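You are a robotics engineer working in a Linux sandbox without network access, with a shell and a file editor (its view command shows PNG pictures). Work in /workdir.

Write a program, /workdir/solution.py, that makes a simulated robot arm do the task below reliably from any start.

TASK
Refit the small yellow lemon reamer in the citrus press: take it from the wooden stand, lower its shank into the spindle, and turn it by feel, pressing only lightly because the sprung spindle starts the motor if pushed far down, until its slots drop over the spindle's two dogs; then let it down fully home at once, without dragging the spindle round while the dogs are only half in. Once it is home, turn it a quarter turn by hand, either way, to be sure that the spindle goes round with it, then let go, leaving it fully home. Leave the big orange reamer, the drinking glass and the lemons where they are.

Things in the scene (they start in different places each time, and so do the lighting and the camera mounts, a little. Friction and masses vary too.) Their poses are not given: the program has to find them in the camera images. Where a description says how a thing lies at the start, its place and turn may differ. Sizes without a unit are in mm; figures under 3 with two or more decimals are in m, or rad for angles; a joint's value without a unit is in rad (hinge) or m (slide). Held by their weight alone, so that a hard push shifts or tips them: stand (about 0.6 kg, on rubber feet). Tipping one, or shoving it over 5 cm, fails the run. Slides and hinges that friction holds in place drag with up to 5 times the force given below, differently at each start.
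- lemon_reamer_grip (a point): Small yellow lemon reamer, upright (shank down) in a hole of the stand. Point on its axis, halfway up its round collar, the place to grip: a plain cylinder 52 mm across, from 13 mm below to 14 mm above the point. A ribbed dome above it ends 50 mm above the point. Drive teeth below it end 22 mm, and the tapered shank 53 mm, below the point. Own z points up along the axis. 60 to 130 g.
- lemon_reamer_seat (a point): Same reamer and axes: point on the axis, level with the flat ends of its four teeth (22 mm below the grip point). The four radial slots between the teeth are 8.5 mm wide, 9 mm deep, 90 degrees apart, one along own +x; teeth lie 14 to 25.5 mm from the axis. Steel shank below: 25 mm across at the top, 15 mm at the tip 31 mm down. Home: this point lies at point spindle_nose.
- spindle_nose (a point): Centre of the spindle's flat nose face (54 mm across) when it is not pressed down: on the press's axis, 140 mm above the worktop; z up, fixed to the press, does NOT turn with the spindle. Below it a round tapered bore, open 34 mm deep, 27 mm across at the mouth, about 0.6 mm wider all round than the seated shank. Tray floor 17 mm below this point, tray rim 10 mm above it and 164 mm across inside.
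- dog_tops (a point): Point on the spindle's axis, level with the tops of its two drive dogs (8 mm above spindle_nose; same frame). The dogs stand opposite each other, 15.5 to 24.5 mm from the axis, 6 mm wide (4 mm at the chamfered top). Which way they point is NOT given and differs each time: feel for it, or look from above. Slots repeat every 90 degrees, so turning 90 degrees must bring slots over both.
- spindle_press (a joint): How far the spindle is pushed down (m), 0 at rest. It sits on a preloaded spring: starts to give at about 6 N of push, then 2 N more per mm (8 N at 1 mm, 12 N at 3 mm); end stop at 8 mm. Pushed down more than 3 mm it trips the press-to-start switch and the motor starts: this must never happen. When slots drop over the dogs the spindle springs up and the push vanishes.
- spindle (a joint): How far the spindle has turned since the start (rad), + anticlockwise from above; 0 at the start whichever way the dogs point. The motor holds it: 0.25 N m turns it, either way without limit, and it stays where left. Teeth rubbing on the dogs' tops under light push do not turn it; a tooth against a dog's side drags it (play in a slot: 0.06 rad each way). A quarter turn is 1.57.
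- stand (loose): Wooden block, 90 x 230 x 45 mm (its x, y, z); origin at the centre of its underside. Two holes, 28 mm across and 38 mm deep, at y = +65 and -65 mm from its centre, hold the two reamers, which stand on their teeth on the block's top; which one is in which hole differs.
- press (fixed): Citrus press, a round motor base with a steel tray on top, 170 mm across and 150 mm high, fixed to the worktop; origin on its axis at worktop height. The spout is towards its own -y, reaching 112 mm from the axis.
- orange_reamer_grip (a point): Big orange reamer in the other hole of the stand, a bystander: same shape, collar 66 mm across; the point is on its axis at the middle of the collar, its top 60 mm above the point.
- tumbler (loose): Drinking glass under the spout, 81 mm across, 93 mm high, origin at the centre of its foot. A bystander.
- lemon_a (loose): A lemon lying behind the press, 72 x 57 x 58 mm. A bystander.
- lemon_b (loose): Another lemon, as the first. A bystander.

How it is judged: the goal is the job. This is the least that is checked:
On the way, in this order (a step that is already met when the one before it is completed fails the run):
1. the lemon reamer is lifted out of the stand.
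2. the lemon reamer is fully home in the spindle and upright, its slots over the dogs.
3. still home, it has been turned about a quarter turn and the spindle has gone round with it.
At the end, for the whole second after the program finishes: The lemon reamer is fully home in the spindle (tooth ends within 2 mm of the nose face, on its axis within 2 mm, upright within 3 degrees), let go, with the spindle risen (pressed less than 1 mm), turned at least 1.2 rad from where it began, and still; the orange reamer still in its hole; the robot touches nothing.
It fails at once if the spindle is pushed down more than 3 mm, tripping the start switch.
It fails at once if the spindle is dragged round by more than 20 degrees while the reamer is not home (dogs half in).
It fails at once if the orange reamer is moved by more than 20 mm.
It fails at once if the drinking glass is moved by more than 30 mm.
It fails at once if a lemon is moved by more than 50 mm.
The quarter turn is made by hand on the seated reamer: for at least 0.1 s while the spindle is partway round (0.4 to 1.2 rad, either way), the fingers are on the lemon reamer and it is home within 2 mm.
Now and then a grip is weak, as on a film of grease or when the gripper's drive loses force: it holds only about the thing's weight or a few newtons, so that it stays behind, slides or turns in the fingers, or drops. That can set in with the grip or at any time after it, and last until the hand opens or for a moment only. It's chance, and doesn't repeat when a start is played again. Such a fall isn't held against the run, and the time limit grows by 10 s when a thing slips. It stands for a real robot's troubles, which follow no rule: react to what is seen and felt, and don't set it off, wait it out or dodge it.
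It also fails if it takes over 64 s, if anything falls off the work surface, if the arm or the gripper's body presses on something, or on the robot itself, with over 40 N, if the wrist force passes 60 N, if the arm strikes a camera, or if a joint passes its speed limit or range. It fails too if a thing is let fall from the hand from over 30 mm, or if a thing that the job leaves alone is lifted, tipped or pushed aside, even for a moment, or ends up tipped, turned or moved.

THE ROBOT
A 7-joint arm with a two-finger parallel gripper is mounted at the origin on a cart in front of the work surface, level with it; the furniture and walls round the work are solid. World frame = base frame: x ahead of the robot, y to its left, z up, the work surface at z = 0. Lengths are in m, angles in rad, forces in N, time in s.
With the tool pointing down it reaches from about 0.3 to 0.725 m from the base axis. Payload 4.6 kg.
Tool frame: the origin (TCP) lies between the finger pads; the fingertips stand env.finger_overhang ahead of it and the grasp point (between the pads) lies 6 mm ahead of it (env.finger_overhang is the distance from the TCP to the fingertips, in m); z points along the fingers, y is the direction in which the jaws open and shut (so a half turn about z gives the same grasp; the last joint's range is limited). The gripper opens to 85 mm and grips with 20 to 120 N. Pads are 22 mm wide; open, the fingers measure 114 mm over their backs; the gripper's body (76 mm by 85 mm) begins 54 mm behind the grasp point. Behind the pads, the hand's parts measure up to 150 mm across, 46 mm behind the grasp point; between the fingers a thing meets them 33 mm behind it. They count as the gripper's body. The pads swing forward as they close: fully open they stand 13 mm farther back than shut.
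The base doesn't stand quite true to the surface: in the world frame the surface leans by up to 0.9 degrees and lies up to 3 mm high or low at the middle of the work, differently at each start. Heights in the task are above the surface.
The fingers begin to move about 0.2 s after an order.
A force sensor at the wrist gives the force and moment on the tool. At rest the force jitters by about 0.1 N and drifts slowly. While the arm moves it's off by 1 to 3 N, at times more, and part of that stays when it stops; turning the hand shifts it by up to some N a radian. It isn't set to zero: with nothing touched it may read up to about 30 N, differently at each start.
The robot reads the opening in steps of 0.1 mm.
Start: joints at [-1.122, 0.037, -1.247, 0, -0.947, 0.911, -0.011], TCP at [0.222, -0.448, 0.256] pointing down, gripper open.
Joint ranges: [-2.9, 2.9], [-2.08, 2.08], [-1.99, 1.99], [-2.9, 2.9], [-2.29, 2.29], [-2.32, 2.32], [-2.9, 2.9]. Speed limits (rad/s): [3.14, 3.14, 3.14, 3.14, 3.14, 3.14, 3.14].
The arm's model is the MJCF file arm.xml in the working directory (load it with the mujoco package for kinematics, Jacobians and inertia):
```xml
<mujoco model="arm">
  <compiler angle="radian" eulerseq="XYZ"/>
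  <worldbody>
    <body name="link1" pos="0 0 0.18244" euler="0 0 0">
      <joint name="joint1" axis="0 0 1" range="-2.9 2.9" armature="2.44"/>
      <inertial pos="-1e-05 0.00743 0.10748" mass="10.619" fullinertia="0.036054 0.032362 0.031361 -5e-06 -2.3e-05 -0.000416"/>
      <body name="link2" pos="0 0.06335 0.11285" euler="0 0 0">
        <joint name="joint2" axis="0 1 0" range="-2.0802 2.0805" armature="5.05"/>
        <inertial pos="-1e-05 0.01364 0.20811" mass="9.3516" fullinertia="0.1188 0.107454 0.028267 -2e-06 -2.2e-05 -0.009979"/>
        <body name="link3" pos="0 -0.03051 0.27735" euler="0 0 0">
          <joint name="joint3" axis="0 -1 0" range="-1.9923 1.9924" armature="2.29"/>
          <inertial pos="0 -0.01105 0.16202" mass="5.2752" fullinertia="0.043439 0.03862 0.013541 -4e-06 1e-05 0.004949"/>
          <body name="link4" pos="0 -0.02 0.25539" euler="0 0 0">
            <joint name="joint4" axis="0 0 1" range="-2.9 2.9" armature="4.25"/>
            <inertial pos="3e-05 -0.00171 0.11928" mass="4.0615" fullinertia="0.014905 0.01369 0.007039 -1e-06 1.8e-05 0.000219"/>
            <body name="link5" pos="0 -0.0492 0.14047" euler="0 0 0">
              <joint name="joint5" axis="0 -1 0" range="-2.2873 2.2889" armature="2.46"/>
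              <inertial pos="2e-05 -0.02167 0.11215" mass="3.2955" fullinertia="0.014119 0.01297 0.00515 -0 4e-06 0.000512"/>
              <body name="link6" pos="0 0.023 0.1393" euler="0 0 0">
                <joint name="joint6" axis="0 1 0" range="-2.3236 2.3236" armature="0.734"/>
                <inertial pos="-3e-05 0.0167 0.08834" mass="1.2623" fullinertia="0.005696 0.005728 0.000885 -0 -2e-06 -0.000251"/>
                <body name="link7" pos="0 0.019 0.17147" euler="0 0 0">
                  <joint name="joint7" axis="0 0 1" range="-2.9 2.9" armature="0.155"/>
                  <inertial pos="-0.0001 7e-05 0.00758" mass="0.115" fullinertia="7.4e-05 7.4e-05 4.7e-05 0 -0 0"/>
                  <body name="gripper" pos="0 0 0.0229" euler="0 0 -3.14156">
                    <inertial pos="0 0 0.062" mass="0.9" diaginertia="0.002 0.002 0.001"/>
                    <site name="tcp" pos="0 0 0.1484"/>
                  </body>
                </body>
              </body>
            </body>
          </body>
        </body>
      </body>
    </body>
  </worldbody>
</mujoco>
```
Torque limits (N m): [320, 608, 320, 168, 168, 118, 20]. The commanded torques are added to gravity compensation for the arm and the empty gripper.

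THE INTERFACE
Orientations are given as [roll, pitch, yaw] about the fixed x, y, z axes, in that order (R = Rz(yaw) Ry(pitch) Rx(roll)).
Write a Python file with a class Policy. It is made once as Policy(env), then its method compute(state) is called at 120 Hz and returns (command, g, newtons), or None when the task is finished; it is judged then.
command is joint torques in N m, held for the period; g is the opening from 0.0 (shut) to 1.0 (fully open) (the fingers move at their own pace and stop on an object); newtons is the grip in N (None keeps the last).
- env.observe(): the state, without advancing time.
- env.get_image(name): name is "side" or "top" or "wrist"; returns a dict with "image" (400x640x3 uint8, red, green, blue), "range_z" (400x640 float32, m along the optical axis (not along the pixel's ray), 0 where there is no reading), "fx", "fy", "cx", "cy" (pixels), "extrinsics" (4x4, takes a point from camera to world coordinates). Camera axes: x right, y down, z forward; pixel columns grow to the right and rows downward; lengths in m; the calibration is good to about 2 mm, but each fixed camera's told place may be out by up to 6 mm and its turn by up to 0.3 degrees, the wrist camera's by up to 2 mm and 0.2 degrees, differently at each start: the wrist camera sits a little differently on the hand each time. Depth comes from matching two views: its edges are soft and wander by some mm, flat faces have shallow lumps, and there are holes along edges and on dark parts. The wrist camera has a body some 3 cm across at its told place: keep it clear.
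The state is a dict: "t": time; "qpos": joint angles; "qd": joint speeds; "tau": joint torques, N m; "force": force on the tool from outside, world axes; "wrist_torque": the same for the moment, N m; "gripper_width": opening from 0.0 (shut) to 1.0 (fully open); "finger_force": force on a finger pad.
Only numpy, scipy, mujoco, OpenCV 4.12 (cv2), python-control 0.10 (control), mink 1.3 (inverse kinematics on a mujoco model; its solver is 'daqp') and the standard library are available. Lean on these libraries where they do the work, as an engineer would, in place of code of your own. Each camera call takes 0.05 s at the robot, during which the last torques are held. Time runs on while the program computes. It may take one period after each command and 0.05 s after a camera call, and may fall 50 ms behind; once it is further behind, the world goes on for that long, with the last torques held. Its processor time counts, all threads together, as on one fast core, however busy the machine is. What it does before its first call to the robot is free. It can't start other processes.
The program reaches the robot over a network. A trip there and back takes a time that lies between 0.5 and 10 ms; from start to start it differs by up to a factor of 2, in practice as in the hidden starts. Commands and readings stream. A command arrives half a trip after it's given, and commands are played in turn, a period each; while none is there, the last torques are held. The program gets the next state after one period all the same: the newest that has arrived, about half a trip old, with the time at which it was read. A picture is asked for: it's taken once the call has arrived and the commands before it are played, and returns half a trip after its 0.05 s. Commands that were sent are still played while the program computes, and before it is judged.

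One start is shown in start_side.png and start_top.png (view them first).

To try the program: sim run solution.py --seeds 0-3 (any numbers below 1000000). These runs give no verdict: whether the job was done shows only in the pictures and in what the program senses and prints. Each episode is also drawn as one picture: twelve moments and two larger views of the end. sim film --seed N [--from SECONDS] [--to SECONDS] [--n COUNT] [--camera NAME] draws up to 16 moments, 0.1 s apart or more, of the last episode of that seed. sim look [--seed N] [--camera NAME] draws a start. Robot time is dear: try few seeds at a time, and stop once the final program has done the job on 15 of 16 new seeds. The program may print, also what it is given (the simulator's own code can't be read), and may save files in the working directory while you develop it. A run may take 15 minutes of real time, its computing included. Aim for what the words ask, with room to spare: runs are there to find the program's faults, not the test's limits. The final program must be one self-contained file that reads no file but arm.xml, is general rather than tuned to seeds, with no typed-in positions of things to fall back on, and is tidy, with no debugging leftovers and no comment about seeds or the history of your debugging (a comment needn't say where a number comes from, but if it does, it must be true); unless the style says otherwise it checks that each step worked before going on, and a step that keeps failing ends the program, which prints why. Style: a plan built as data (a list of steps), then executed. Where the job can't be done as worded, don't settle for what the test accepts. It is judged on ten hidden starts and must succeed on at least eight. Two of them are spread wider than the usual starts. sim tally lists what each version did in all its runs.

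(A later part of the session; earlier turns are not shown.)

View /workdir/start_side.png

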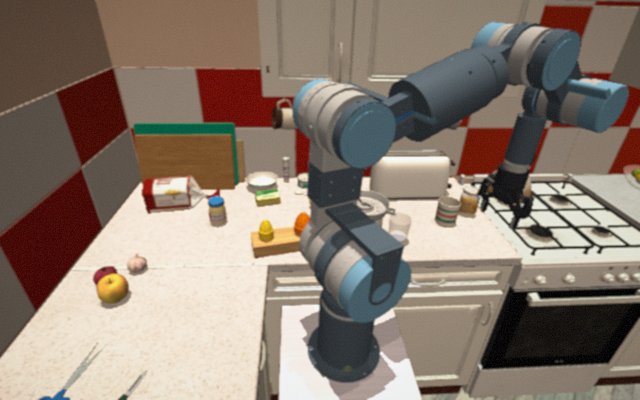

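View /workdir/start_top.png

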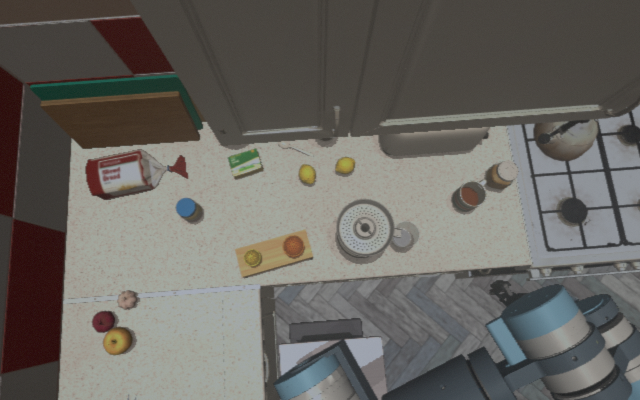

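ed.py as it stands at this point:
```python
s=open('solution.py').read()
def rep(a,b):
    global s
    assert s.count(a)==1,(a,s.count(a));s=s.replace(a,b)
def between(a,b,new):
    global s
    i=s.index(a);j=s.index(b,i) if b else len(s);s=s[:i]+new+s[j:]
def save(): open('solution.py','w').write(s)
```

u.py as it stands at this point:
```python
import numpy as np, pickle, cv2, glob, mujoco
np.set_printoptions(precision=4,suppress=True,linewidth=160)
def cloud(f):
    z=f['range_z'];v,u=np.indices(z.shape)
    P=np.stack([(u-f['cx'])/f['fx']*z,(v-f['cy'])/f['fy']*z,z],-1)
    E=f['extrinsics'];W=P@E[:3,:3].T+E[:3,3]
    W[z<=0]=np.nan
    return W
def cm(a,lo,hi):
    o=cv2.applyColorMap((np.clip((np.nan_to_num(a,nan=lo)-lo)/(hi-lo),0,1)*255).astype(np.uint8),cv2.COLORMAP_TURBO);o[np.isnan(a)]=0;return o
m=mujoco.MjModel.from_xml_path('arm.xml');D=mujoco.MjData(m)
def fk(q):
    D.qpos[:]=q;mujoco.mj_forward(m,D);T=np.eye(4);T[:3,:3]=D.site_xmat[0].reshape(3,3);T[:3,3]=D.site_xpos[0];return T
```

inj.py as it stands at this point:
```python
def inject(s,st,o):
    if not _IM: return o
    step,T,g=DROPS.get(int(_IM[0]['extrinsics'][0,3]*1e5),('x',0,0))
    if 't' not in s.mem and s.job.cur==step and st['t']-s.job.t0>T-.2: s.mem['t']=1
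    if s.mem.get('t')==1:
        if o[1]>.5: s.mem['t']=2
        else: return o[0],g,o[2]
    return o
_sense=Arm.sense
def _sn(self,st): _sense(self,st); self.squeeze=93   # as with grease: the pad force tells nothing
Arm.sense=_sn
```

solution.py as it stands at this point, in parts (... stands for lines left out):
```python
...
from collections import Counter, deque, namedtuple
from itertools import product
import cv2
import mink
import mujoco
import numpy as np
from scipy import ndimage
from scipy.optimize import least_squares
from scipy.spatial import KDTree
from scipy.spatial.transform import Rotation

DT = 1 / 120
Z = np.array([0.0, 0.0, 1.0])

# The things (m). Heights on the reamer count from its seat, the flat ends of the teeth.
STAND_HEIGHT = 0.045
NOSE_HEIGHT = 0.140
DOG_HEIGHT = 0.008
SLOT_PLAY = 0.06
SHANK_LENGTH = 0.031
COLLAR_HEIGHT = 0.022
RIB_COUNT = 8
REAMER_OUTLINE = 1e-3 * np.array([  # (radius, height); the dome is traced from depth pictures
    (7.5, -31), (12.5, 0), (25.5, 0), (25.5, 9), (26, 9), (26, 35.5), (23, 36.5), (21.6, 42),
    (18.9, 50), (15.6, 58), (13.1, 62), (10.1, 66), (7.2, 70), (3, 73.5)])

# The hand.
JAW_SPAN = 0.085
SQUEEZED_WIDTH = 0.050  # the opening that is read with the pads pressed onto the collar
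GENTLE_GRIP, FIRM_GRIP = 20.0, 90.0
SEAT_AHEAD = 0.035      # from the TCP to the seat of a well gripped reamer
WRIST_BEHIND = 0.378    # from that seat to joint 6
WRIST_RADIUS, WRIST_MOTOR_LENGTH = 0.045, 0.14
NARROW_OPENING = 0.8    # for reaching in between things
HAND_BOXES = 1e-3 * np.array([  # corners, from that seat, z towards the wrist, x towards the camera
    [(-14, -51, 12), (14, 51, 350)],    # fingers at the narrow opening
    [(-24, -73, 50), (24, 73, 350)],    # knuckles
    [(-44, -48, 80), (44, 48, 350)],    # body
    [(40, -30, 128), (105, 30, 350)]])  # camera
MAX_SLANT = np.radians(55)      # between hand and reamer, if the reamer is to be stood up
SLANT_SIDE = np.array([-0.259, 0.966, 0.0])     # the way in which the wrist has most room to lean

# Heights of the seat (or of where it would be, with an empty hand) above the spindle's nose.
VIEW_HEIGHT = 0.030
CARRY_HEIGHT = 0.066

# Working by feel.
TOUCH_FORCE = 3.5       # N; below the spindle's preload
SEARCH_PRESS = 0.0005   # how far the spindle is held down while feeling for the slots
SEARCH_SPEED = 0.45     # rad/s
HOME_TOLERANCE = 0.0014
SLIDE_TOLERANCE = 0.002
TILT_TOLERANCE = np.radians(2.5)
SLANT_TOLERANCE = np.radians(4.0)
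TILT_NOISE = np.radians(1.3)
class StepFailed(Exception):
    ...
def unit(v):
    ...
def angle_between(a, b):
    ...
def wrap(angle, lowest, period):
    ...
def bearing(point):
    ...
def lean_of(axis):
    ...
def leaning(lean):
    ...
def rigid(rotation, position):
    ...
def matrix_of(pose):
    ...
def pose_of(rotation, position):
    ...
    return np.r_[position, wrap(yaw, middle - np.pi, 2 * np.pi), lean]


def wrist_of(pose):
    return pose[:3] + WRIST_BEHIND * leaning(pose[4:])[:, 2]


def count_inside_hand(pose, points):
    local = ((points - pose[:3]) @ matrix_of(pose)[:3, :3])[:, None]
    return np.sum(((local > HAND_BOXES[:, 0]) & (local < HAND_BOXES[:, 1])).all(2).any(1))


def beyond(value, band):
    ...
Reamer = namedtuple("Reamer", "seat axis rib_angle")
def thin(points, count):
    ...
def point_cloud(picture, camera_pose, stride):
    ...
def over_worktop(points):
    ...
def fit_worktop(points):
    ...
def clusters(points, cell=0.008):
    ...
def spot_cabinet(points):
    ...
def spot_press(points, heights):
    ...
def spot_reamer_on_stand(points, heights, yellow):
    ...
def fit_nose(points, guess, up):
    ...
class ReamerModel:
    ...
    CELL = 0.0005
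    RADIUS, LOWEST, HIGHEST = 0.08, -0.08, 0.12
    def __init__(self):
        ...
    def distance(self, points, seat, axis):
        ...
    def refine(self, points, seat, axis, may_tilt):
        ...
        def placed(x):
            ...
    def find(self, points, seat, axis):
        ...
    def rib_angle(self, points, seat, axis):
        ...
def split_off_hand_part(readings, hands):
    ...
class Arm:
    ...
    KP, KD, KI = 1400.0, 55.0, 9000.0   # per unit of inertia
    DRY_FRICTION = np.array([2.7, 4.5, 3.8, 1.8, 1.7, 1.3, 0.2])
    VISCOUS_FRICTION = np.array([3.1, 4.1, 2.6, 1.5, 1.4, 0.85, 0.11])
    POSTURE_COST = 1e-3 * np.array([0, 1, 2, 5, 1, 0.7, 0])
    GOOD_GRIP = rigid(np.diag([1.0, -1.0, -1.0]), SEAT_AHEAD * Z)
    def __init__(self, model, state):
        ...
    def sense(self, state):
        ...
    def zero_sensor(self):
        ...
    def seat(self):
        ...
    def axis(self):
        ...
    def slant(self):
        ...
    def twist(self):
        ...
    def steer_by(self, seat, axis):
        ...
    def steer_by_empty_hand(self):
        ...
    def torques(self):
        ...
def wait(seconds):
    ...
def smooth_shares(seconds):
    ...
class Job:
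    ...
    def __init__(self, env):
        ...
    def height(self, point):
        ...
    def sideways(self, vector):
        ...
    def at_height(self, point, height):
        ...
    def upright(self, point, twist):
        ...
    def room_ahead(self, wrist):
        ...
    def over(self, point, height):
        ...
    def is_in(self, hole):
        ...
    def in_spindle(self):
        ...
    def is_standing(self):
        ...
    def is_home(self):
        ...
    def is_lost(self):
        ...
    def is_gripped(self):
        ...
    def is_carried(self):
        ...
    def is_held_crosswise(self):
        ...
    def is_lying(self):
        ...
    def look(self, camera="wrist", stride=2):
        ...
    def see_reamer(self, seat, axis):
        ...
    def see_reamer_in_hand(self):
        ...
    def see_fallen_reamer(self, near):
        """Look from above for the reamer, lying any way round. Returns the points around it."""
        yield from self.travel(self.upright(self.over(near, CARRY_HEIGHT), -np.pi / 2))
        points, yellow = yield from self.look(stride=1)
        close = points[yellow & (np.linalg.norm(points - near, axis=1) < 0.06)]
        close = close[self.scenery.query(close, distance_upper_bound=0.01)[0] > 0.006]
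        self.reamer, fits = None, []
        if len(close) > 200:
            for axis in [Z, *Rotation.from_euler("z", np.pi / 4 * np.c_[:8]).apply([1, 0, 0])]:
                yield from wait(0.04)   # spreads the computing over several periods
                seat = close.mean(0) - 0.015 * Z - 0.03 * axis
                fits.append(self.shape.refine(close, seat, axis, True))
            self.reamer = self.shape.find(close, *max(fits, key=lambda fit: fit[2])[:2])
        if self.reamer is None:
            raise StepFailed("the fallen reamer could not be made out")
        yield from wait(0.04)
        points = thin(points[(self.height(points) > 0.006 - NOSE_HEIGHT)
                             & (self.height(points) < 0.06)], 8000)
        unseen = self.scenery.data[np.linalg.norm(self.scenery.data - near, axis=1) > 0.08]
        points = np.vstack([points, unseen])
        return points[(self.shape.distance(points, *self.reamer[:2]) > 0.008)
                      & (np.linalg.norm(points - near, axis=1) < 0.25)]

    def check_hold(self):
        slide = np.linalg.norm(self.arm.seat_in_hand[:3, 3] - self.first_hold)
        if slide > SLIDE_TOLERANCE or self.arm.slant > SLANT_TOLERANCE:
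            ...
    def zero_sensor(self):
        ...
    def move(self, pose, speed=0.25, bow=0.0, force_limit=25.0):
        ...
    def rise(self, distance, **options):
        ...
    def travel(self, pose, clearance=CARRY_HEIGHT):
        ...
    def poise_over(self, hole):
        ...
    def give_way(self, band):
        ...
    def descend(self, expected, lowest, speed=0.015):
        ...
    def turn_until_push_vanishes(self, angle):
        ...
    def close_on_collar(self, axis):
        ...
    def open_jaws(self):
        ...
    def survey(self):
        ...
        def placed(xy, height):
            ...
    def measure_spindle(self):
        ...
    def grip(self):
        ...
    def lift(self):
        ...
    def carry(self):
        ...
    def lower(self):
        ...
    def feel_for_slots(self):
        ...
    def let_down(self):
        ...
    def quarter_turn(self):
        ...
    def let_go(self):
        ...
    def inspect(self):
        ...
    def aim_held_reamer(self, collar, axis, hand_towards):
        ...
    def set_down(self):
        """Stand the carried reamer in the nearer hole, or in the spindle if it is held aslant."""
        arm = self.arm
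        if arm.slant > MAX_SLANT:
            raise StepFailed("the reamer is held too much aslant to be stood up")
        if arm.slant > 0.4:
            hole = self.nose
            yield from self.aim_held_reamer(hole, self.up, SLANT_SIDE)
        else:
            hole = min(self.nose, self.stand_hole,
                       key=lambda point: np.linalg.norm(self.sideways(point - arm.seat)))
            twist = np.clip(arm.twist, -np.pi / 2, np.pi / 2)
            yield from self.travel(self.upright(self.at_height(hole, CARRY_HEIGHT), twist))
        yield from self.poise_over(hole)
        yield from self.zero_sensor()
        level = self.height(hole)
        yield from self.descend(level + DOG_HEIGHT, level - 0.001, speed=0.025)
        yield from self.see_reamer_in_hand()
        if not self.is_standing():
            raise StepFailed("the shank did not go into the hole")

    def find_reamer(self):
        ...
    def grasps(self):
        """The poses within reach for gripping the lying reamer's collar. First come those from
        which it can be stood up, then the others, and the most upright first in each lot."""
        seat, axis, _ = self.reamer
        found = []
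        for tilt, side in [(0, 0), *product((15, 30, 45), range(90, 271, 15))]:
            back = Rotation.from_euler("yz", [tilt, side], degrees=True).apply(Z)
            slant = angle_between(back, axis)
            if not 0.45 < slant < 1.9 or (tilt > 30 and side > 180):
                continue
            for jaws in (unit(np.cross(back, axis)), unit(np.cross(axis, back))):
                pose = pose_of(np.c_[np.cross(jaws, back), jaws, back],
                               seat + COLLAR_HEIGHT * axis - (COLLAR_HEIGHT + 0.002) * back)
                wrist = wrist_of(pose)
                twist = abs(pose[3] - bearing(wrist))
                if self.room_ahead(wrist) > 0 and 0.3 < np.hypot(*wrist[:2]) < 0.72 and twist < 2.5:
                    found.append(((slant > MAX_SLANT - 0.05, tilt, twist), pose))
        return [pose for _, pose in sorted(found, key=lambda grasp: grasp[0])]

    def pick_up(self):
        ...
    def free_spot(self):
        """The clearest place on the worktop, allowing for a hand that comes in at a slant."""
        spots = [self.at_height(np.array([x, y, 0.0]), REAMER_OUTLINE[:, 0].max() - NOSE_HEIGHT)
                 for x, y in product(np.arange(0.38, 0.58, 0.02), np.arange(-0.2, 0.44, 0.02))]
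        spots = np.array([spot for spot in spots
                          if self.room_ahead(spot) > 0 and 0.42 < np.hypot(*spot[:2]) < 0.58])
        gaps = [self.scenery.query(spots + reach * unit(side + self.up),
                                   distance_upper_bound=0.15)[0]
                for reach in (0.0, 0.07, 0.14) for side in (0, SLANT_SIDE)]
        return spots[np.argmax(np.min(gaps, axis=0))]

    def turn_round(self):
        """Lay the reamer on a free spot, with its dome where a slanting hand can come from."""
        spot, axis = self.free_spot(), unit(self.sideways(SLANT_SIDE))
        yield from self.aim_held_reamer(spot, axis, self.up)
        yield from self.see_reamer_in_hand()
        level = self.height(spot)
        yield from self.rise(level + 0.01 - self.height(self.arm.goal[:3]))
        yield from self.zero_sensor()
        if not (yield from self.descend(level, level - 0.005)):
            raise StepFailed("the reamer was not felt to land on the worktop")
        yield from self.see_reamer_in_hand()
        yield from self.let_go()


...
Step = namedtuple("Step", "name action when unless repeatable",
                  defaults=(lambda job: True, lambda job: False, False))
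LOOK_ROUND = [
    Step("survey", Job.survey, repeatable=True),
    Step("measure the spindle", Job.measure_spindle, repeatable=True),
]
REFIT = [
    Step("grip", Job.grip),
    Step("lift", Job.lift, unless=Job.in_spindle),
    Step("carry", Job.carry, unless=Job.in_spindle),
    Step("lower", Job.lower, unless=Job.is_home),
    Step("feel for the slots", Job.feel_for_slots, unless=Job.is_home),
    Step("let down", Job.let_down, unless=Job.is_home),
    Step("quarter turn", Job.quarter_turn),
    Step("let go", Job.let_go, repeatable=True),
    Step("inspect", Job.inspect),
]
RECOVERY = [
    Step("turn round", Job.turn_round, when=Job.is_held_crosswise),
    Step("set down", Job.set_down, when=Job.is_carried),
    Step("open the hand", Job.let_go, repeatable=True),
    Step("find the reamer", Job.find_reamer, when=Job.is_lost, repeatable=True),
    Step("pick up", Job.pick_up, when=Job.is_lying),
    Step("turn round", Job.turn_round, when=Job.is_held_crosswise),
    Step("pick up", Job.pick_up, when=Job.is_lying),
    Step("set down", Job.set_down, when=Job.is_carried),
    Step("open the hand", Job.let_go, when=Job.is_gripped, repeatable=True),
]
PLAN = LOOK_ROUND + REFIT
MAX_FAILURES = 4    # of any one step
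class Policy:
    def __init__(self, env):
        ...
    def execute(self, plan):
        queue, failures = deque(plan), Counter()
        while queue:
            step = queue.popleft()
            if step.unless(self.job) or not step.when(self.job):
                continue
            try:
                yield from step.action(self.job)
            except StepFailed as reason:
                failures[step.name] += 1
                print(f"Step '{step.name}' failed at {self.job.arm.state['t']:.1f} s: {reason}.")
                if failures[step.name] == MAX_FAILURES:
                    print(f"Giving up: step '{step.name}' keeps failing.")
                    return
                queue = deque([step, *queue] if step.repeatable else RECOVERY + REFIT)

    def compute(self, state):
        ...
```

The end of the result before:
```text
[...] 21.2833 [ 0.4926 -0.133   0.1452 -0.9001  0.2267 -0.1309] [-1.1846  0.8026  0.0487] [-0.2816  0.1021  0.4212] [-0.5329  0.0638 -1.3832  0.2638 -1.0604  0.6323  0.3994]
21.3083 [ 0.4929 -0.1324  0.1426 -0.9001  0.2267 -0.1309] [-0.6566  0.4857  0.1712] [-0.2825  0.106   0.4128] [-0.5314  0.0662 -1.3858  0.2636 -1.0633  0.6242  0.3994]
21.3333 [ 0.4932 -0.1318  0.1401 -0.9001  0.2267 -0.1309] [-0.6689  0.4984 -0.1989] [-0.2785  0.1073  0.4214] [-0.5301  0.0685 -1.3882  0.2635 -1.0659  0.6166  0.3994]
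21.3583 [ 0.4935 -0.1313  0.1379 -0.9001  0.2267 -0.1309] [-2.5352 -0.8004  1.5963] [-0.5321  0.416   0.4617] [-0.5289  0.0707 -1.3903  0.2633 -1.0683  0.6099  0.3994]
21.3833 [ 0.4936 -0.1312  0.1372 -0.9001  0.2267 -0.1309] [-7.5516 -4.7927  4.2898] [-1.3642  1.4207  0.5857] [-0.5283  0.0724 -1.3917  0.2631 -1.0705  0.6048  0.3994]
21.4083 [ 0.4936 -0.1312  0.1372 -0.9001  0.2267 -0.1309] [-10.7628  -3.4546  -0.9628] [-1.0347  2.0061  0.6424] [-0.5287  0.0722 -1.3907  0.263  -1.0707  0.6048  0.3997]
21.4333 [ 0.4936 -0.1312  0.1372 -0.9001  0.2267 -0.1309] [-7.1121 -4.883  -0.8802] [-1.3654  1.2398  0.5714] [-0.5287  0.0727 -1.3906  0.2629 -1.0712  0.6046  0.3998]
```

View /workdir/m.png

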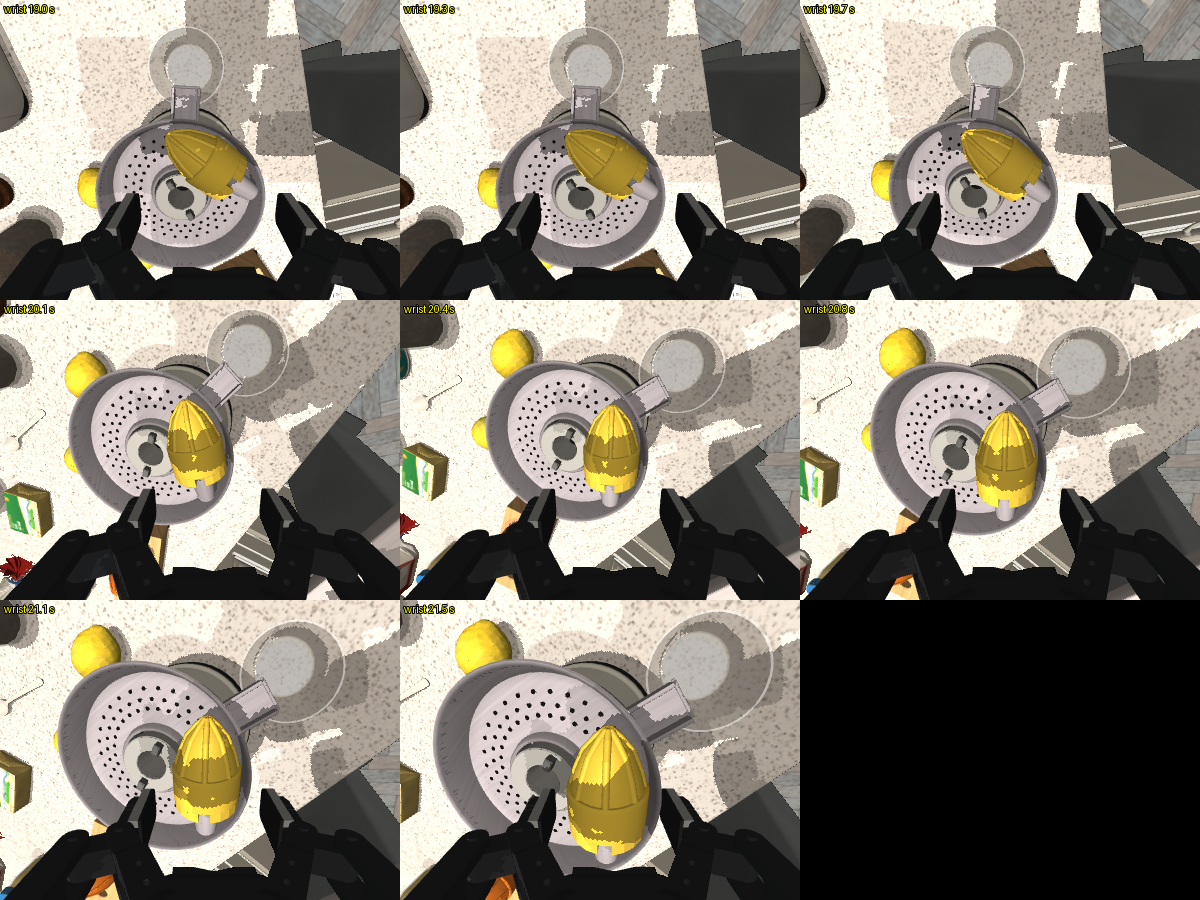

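```bash
cd /workdir; python - <<'E'
from ed import *
rep("DOG_HEIGHT = 0.008\n","DOG_HEIGHT = 0.008\nPRESS_EDGES = 1e-3 * np.array([     # (radius, height above the nose) of nose, dogs and tray rim\n    (14, 0), (27, 0), (20, 8), (82, 10), (85, 10), (85, 0)])\n")
rep('''        points = np.vstack([points, unseen])
        return points[(self.shape.distance(points, *self.reamer[:2]) > 0.008)
                      & (np.linalg.norm(points - near, axis=1) < 0.25)]
''','''        points = np.vstack([points, unseen])
        points = points[(self.shape.distance(points, *self.reamer[:2]) > 0.008)
                        & (np.linalg.norm(points - near, axis=1) < 0.25)]
        press = [(radius * np.cos(angle), radius * np.sin(angle), height)
                 for (radius, height), angle in product(PRESS_EDGES, np.arange(0, 2 * np.pi, 0.04))]
        return np.vstack([points, self.nose + press @ leaning(lean_of(self.up)).T])
''')
rep('''        """Look from above for the reamer, lying any way round. Returns the points around it."""''','''        """Look from above for the reamer, lying any way round. Returns points on the things around
        it, among them the edges of the press, which it may hide."""''')
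save()
t=open('inj.py').read()
t=t.replace("        if o[1]>.5: s.mem['t']=2\n        else: return o[0],g,o[2]","        if o[1]>.5 or (g<0 and st['t']-s.job.t0>T-.2+.06): s.mem['t']=2\n        else: return o[0],abs(g),o[2]")
open('inj.py','w').write(t)
E
cat solution.py devtail.py inj.py > dev.py; echo "VERB=False;DROPS={31134:('carry',.35,.63),29363:('lower',1.2,.615),27688:('lift',1.2,-.62),28253:('carry',.55,.63)}" >> dev.py; for s in 1 6 8-9; do sim run dev.py --seeds $s; done
```

```text
seed 1: stopped at 32.64 s: joint 5 passed its speed limit (32.64 s)
  peaks (forces smoothed over 0.04 s; joint_speed as a share of its limit): {'wrist_N': 26.93, 'joint_speed': 1.16}
  printed:
    Step 'lift' failed at 10.4 s: the reamer has slid 4.2 mm in the fingers and leans 0 degrees.
    Step 'carry' failed at 17.9 s: the reamer is not where it should be.
    Step 'turn round' failed at 32.6 s: the hand met something on its way.
    Step 'turn round' failed at 32.6 s: the hand met something on its way.
seed 1 drawn, picture: /workdir/pics/film_34_1.png
1 run
seed 6: ran (33.17 s, 0.19 s of it while the program computed)
  peaks (forces smoothed over 0.04 s; joint_speed as a share of its limit): {'wrist_N': 6.48, 'joint_speed': 0.74}
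  printed:
    Step 'lower' failed at 17.7 s: the reamer has slid 9.5 mm in the fingers and leans 0 degrees.
    Done: the reamer is home (+0.2 mm) and has turned 1.62 rad with the spindle.
    d/r_29363.pkl [(0.0, 'survey'), (0.3, 'measure the spindle'), (4.8, 'grip'), (9.8, 'lift'), (11.5, 'carry'), (13.5, 'lower'), (17.7, 'open the hand'), (18.8, 'grip'), (21.9, 'lower'), (23.2, 'feel for the slots'), (25.1, 'let down'), (26.1, 'quarter turn'), (30.4, 'let go'), (31.5, 'inspect')]
seed 6 drawn, picture: /workdir/pics/film_35_6.png
1 run
seed 8: ran (35.52 s, 0.13 s of it while the program computed)
  peaks (forces smoothed over 0.04 s; joint_speed as a share of its limit): {'wrist_N': 6.44, 'joint_speed': 0.74}
  printed:
    Step 'lift' failed at 11.5 s: the reamer has slid 8.5 mm in the fingers and leans 0 degrees.
    Done: the reamer is home (+0.2 mm) and has turned 1.63 rad with the spindle.
    d/r_27688.pkl [(0.0, 'survey'), (0.3, 'measure the spindle'), (5.1, 'grip'), (9.9, 'lift'), (11.5, 'set down'), (16.8, 'open the hand'), (18.0, 'grip'), (21.1, 'lift'), (22.8, 'carry'), (24.6, 'lower'), (28.5, 'quarter turn'), (32.8, 'let go'), (33.9, 'inspect')]
seed 9: ran (18.5 s, 0.08 s of it while the program computed)
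  peaks (forces smoothed over 0.04 s; joint_speed as a share of its limit): {'wrist_N': 5.39, 'joint_speed': 0.74}
  printed:
    Step 'carry' failed at 13.8 s: the reamer is not where it should be.
    Step 'find the reamer' failed at 16.6 s: the reamer is nowhere within reach.
    Step 'find the reamer' failed at 16.7 s: the reamer is nowhere within reach.
    Step 'find the reamer' failed at 16.9 s: the reamer is nowhere within reach.
    Step 'find the reamer' failed at 17.1 s: the reamer is nowhere within reach.
    Giving up: step 'find the reamer' keeps failing.
    d/r_28253.pkl [(0.0, 'survey'), (0.3, 'measure the spindle'), (5.3, 'grip'), (10.4, 'lift'), (12.0, 'carry'), (13.8, 'open the hand'), (14.5, 'find the reamer'), (16.6, 'find the reamer'), (16.7, 'find the reamer'), (16.9, 'find the reamer')]
seed 8 drawn, picture: /workdir/pics/film_37_8.png
seed 9 drawn, picture: /workdir/pics/film_37_9.png
2 run
```

View /workdir/pics/film_34_1.png

```bash
cd /workdir; sim film --seed 9 --from 12.4 --to 17 --n 12 --camera top; cp $(ls -t pics/* | head -1) m.png; sim film --seed 1 --from 24 --to 32.6 --n 12 --camera wrist; cp $(ls -t pics/* | head -1) p.png
```

View /workdir/m.png

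View /workdir/p.png

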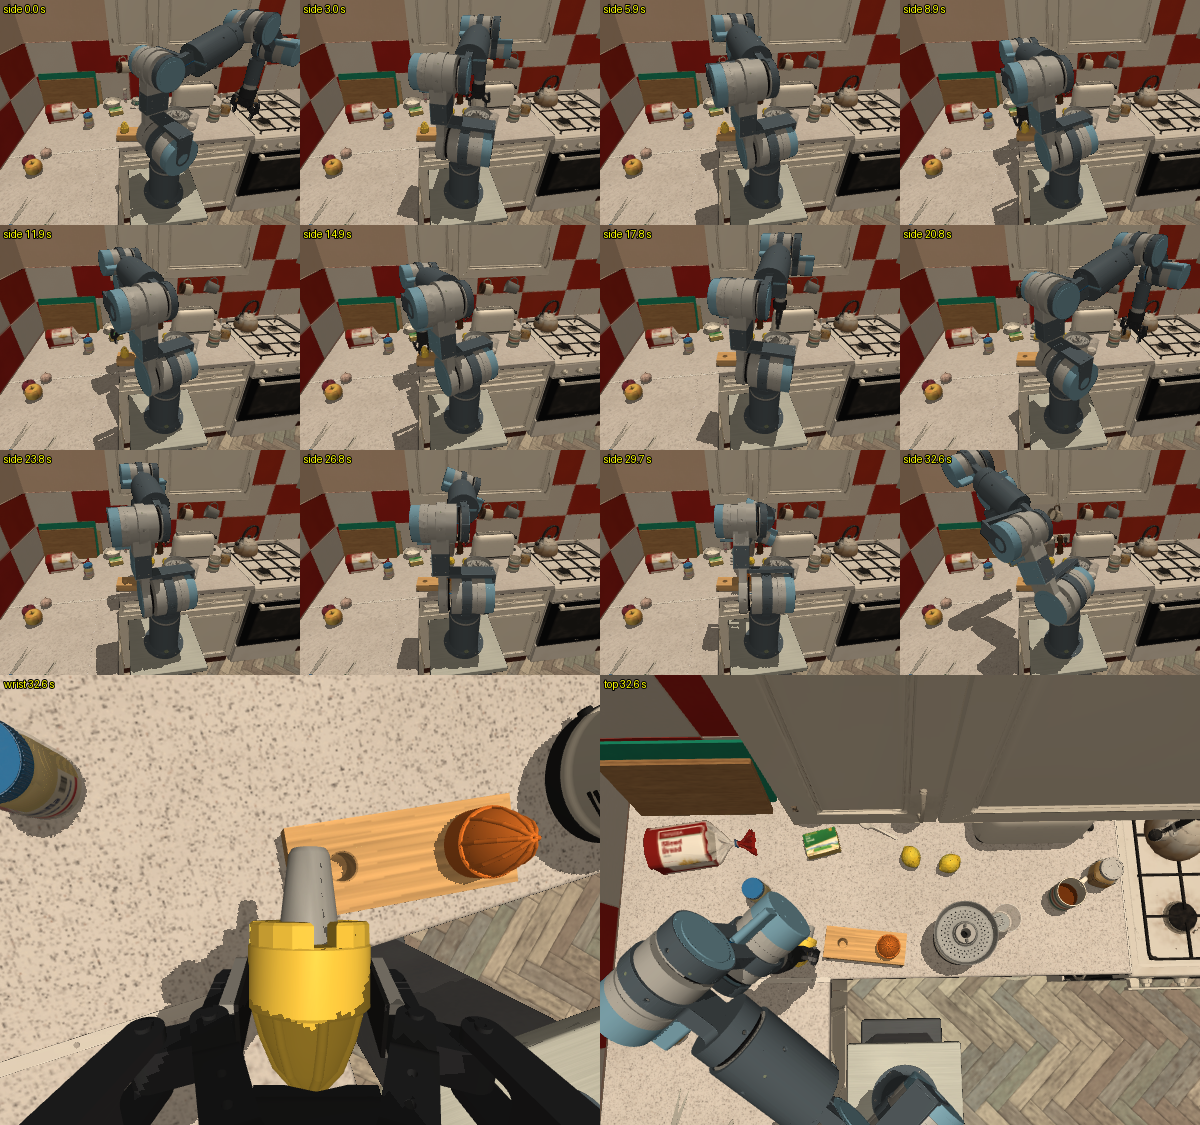

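```text
picture: /workdir/pics/part_2_9.png
picture: /workdir/pics/part_3_1.png
```

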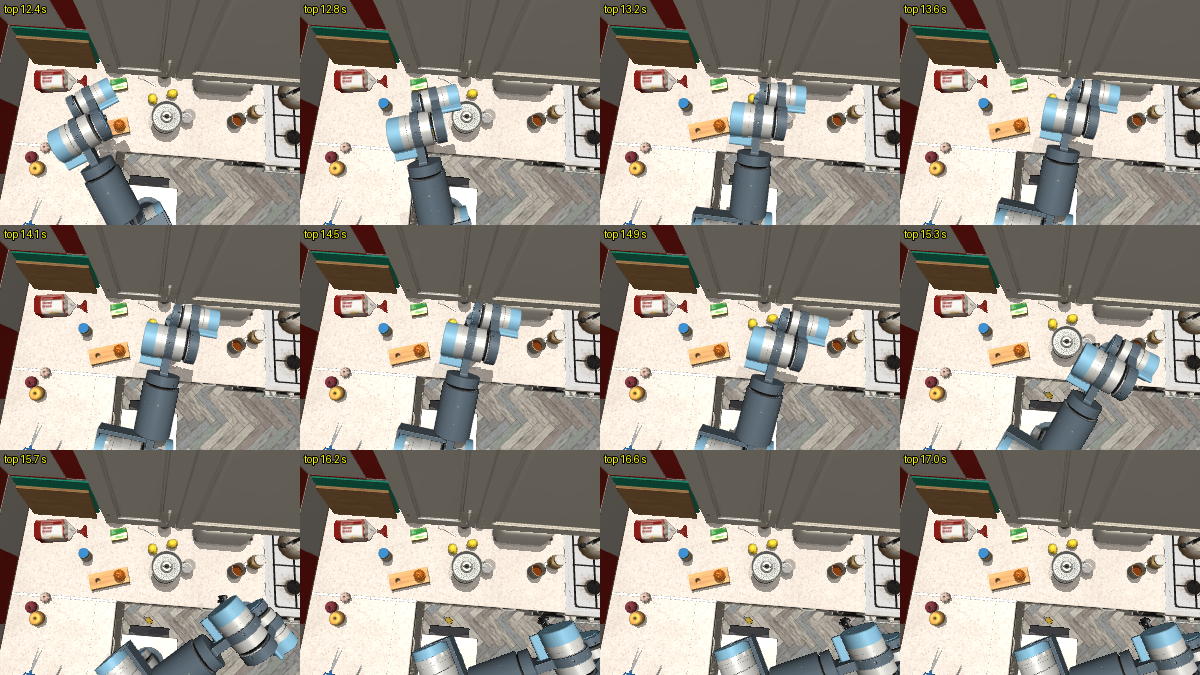

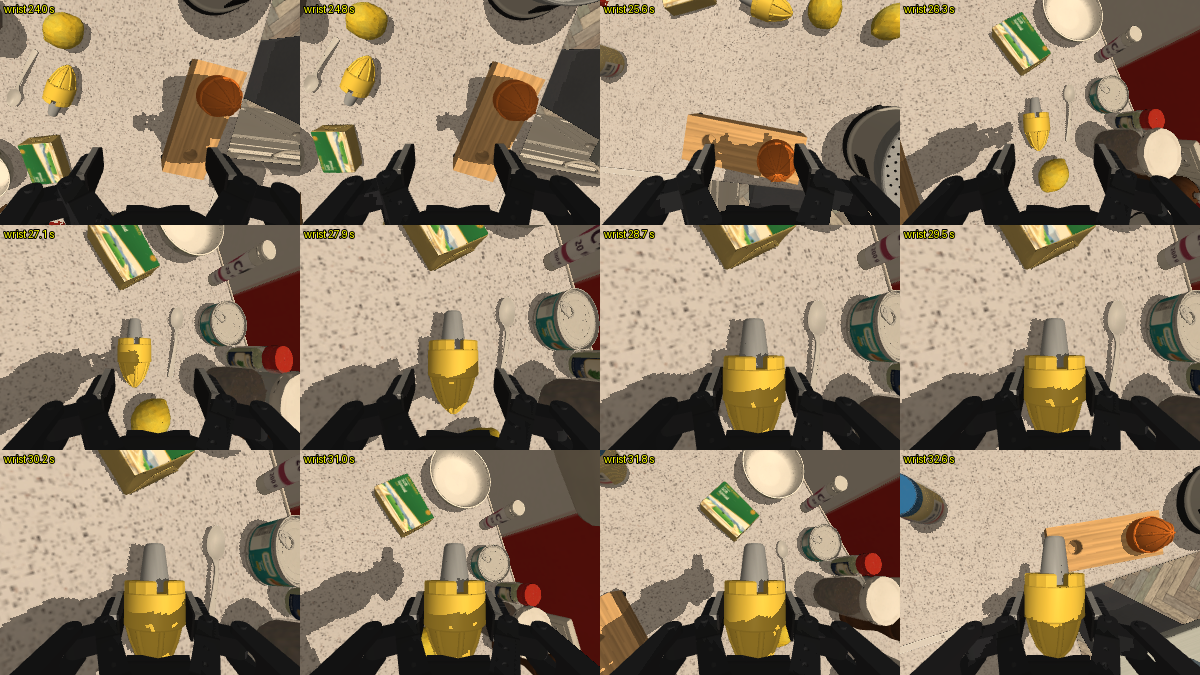

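```bash
cd /workdir; python - <<'E'
from ed import *
between("SLANT_SIDE = ","\n# Heights of the seat","")
rep("def count_inside_hand(",'''def slant_side(point):
    """The way for the wrist to lean over a point: to the left and towards the robot. Leaning
    outwards would bring it to the cabinet, or line up joints 4 and 7."""
    angle = max(bearing(point) + np.radians(115), np.radians(105))
    return np.array([np.cos(angle), np.sin(angle), 0.0])


def count_inside_hand(''')
rep("self.up, SLANT_SIDE)","self.up, slant_side(hole))")
rep('''Rotation.from_euler("yz", [tilt, side], degrees=True).apply(Z)''','''Rotation.from_euler("yz", np.radians([tilt, side]) + [0, bearing(seat)]).apply(Z)''')
rep('''        gaps = [self.scenery.query(spots + reach * unit(side + self.up),
                                   distance_upper_bound=0.15)[0]
                for reach in (0.0, 0.07, 0.14) for side in (0, SLANT_SIDE)]
''','''        slants = np.array([unit(slant_side(spot) + self.up) for spot in spots])
        gaps = [self.scenery.query(spots + reach * back, distance_upper_bound=0.15)[0]
                for reach, back in product((0.0, 0.07, 0.14), (self.up, slants))]
''')
rep('''        spot, axis = self.free_spot(), unit(self.sideways(SLANT_SIDE))
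        yield from self.aim_held_reamer(spot, axis, self.up)
''','''        spot = self.free_spot()
        yield from self.aim_held_reamer(spot, unit(self.sideways(slant_side(spot))), self.up)
''')
rep('''else RECOVERY + REFIT)
''','''else RECOVERY + REFIT)
                yield from wait(0.25)   # for the arm to come to rest
''')
save()
E
cat > kin.py <<'E'
from u import *
import solution as S, sys
d=pickle.load(open(sorted(glob.glob('d/s_*'))[int(sys.argv[1])],'rb'))
class Env:
    observe=lambda s:d['state']
    get_image=lambda s,n:d[n]
shape=S.ReamerModel();S.ReamerModel=lambda:shape
rng=np.random.default_rng(int(sys.argv[1]))
class J(S.Job):
    def see_reamer(s,seat,axis): s.reamer=S.Reamer(seat,axis,0);yield
    def see_fallen_reamer(s,near):
        yield from s.travel(s.upright(s.over(near,S.CARRY_HEIGHT),-np.pi/2));return np.zeros((1,3))
    def descend(s,e,l,speed=0): yield from s.rise(e-s.height(s.arm.goal[:3]),speed=.02);return True
for k in range(12):
    j=J(Env());a=j.arm;V=[];Q=[];E=[];X=[]
    def run(g):
        for _ in g:
            a.torques();a.sense(dict(d['state'],qpos=a.reference.q,gripper_width=.58));V.append(a.speed);Q.append(a.reference.q);E.append(np.linalg.norm(a.seat-a.goal[:3]))
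            R=a.data.xmat[6].reshape(3,3);X.append(max(p[0]+.045 if p[2]>.42 else 0 for p in(a.data.xpos[6]+.03*R[:,1],a.data.xpos[6]-.125*R[:,1])))
    run(j.survey());az=rng.uniform(0,6.28);p=np.array([rng.uniform(.35,.68),rng.uniform(-.15,.4),.026]);j.reamer=S.Reamer(p,np.array([np.cos(az),np.sin(az),0]),0);done=''
    try:
        for st in S.RECOVERY[4:8]:
            if st.when(j):
                j.open_jaws=lambda:iter(());run(getattr(j,st.action.__name__)());done+=st.name[0]
        run(j.let_go());run(j.grip())
    except S.StepFailed as e: done+=str(e)
    V=np.array(V);Q=np.array(Q)
    print(p[:2].round(2),'%3d'%np.degrees(az),done,'T %.0f v %.2f v7 %.2f acc %.0f q3 %.2f q7 %.2f err %.1f xmax %.3f'%(len(V)/120,abs(V[:,:6]).max(),abs(V[:,6]).max(),abs(np.diff(V[:,:6],axis=0)).max()*120,Q[:,2].min(),abs(Q[:,6]).max(),max(E)*1e3,max(X)))
E
for i in 0 1 3 5; do python kin.py $i > k$i.txt 2>&1 & done; wait; cat k?.txt
```

```text
[ 0.44 -0.13] 229 ptpsthe grip has sunk to 0 N T 31 v 1.09 v7 2.33 acc 4 q3 -1.65 q7 1.55 err 0.0 xmax 0.589
[0.62 0.35]   5 the hand cannot get at the fallen reamer T 4 v 1.34 v7 1.24 acc 2 q3 -1.49 q7 1.55 err 0.0 xmax 0.598
[0.59 0.15] 218 psthe grip has sunk to 0 N T 20 v 1.99 v7 2.36 acc 88 q3 -1.94 q7 1.55 err 0.0 xmax 0.582
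[ 0.62 -0.15] 336 ptpsthe grip has sunk to 0 N T 33 v 2.60 v7 2.60 acc 574 q3 -1.65 q7 2.23 err 13.9 xmax 0.659
[0.36 0.25] 308 ptpsthe grip has sunk to 0 N T 33 v 1.44 v7 2.35 acc 4 q3 -1.65 q7 2.03 err 0.0 xmax 0.589
[0.63 0.15]  63 ptpsthe grip has sunk to 0 N T 34 v 1.49 v7 2.46 acc 7 q3 -1.65 q7 2.10 err 0.0 xmax 0.610
[ 0.49 -0.13] 107 psthe grip has sunk to 0 N T 19 v 1.22 v7 2.23 acc 3 q3 -1.63 q7 1.72 err 0.0 xmax 0.605
[0.57 0.21]  44 ptpsthe grip has sunk to 0 N T 34 v 2.60 v7 2.60 acc 375 q3 -1.65 q7 2.07 err 12.7 xmax 0.600
[0.48 0.4 ] 221 psthe grip has sunk to 0 N T 20 v 2.54 v7 2.37 acc 87 q3 -1.94 q7 1.55 err 0.0 xmax 0.582
[0.58 0.21] 352 ptpsthe grip has sunk to 0 N T 34 v 2.60 v7 2.60 acc 596 q3 -1.65 q7 2.15 err 9.4 xmax 0.627
[ 0.48 -0.08] 247 ptpsthe grip has sunk to 0 N T 31 v 1.07 v7 2.38 acc 4 q3 -1.65 q7 1.55 err 0.0 xmax 0.589
[0.52 0.02] 259 ptpsthe grip has sunk to 0 N T 32 v 1.06 v7 2.38 acc 4 q3 -1.65 q7 1.55 err 0.0 xmax 0.589
[ 0.66 -0.07] 184 psthe grip has sunk to 0 N T 18 v 1.93 v7 1.89 acc 158 q3 -1.94 q7 1.56 err 0.0 xmax 0.568
[0.45 0.08] 341 ptpsthe grip has sunk to 0 N T 33 v 1.40 v7 2.35 acc 4 q3 -1.90 q7 2.01 err 0.0 xmax 0.540
[0.49 0.15] 297 ptpsthe grip has sunk to 0 N T 33 v 1.40 v7 2.35 acc 15 q3 -1.90 q7 2.01 err 0.0 xmax 0.576
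[0.6  0.15]   9 the hand cannot get at the fallen reamer T 3 v 1.21 v7 1.33 acc 2 q3 -1.43 q7 1.56 err 0.0 xmax 0.575
[0.61 0.02] 118 psthe grip has sunk to 0 N T 19 v 1.40 v7 2.46 acc 4 q3 -1.89 q7 1.68 err 0.0 xmax 0.567
[0.39 0.07] 163 ptpsthe grip has sunk to 0 N T 29 v 1.40 v7 2.15 acc 4 q3 -1.90 q7 1.70 err 0.0 xmax 0.519
[0.44 0.26]  73 ptpsthe grip has sunk to 0 N T 33 v 1.40 v7 2.35 acc 4 q3 -1.90 q7 2.01 err 0.0 xmax 0.564
[0.51 0.39] 100 psthe grip has sunk to 0 N T 20 v 1.45 v7 2.07 acc 3 q3 -1.93 q7 1.76 err 0.0 xmax 0.576
[0.59 0.15] 346 ptpsthe grip has sunk to 0 N T 33 v 2.60 v7 2.60 acc 317 q3 -1.90 q7 2.14 err 9.7 xmax 0.574
[0.4  0.38]  99 ptpsthe grip has sunk to 0 N T 34 v 1.54 v7 2.35 acc 4 q3 -1.90 q7 2.01 err 0.0 xmax 0.546
[0.39 0.19] 185 ptpsthe grip has sunk to 0 N T 30 v 1.50 v7 2.27 acc 4 q3 -1.90 q7 1.70 err 0.0 xmax 0.519
[0.55 0.35] 279 ptpsthe grip has sunk to 0 N T 32 v 1.40 v7 2.03 acc 4 q3 -1.90 q7 1.70 err 0.0 xmax 0.595
[0.43 0.29]  30 ptpsthe grip has sunk to 0 N T 34 v 1.41 v7 2.35 acc 4 q3 -1.64 q7 2.30 err 0.0 xmax 0.604
[0.38 0.09] 209 ptpsthe grip has sunk to 0 N T 30 v 1.41 v7 2.34 acc 4 q3 -1.76 q7 1.61 err 0.0 xmax 0.604
[0.4  0.25] 172 psthe grip has sunk to 0 N T 20 v 1.49 v7 2.47 acc 4 q3 -1.78 q7 1.65 err 0.0 xmax 0.604
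[0.48 0.13]  40 ptpsthe grip has sunk to 0 N T 33 v 1.41 v7 2.40 acc 4 q3 -1.64 q7 2.30 err 0.0 xmax 0.604
[0.54 0.26] 154 psthe grip has sunk to 0 N T 20 v 1.30 v7 2.28 acc 3 q3 -1.59 q7 1.56 err 0.0 xmax 0.604
[0.44 0.21] 344 ptpsthe grip has sunk to 0 N T 33 v 1.41 v7 2.40 acc 4 q3 -1.64 q7 2.30 err 0.0 xmax 0.604
[ 0.45 -0.15] 250 ptpsthe grip has sunk to 0 N T 32 v 1.41 v7 2.35 acc 4 q3 -1.64 q7 2.30 err 0.0 xmax 0.604
[0.45 0.02] 350 ptpsthe grip has sunk to 0 N T 33 v 1.41 v7 2.36 acc 4 q3 -1.64 q7 2.30 err 0.0 xmax 0.604
[0.54 0.11] 320 ptpsthe grip has sunk to 0 N T 33 v 1.41 v7 2.30 acc 13 q3 -1.68 q7 2.24 err 0.0 xmax 0.604
[0.36 0.24] 278 ptpsthe grip has sunk to 0 N T 32 v 1.47 v7 2.34 acc 4 q3 -1.64 q7 1.61 err 0.0 xmax 0.604
[0.38 0.21] 134 psthe grip has sunk to 0 N T 19 v 1.81 v7 2.28 acc 84 q3 -1.94 q7 1.79 err 0.0 xmax 0.604
[0.42 0.2 ] 335 ptpsthe grip has sunk to 0 N T 33 v 1.41 v7 2.39 acc 4 q3 -1.64 q7 2.30 err 0.0 xmax 0.604
[0.62 0.13] 289 ptpsthe grip has sunk to 0 N T 34 v 1.69 v7 2.21 acc 13 q3 -1.77 q7 1.84 err 0.0 xmax 0.593
[0.37 0.06] 102 psthe grip has sunk to 0 N T 18 v 1.35 v7 2.34 acc 9 q3 -1.94 q7 1.90 err 0.0 xmax 0.498
[ 0.36 -0.12] 146 ptpsthe grip has sunk to 0 N T 30 v 1.23 v7 2.35 acc 4 q3 -1.77 q7 1.56 err 0.0 xmax 0.535
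[ 0.57 -0.02] 359 ptpsthe grip has sunk to 0 N T 33 v 1.17 v7 2.42 acc 6 q3 -1.77 q7 2.21 err 0.0 xmax 0.604
[0.67 0.34] 156 psthe grip has sunk to 0 N T 21 v 1.34 v7 2.20 acc 4 q3 -1.74 q7 1.56 err 0.0 xmax 0.607
[0.48 0.12] 303 ptpsthe grip has sunk to 0 N T 33 v 1.16 v7 2.34 acc 10 q3 -1.77 q7 2.03 err 0.0 xmax 0.574
[0.37 0.16] 243 ptpsthe grip has sunk to 0 N T 31 v 1.41 v7 2.33 acc 4 q3 -1.77 q7 1.56 err 0.0 xmax 0.535
[ 0.64 -0.11]  97 psthe grip has sunk to 0 N T 18 v 1.30 v7 2.58 acc 3 q3 -1.77 q7 1.91 err 0.0 xmax 0.611
[ 0.64 -0.02] 244 ptpsthe grip has sunk to 0 N T 32 v 1.06 v7 2.28 acc 4 q3 -1.77 q7 1.56 err 0.0 xmax 0.590
[ 0.64 -0.14] 322 ptpsthe grip has sunk to 0 N T 33 v 2.60 v7 2.60 acc 435 q3 -1.77 q7 2.06 err 12.3 xmax 0.592
[0.35 0.13] 254 ptpsthe grip has sunk to 0 N T 31 v 1.40 v7 2.34 acc 4 q3 -1.78 q7 1.56 err 0.0 xmax 0.535
[0.42 0.03] 157 ptpsthe grip has sunk to 0 N T 30 v 1.26 v7 2.16 acc 4 q3 -1.77 q7 1.56 err 0.0 xmax 0.535
```

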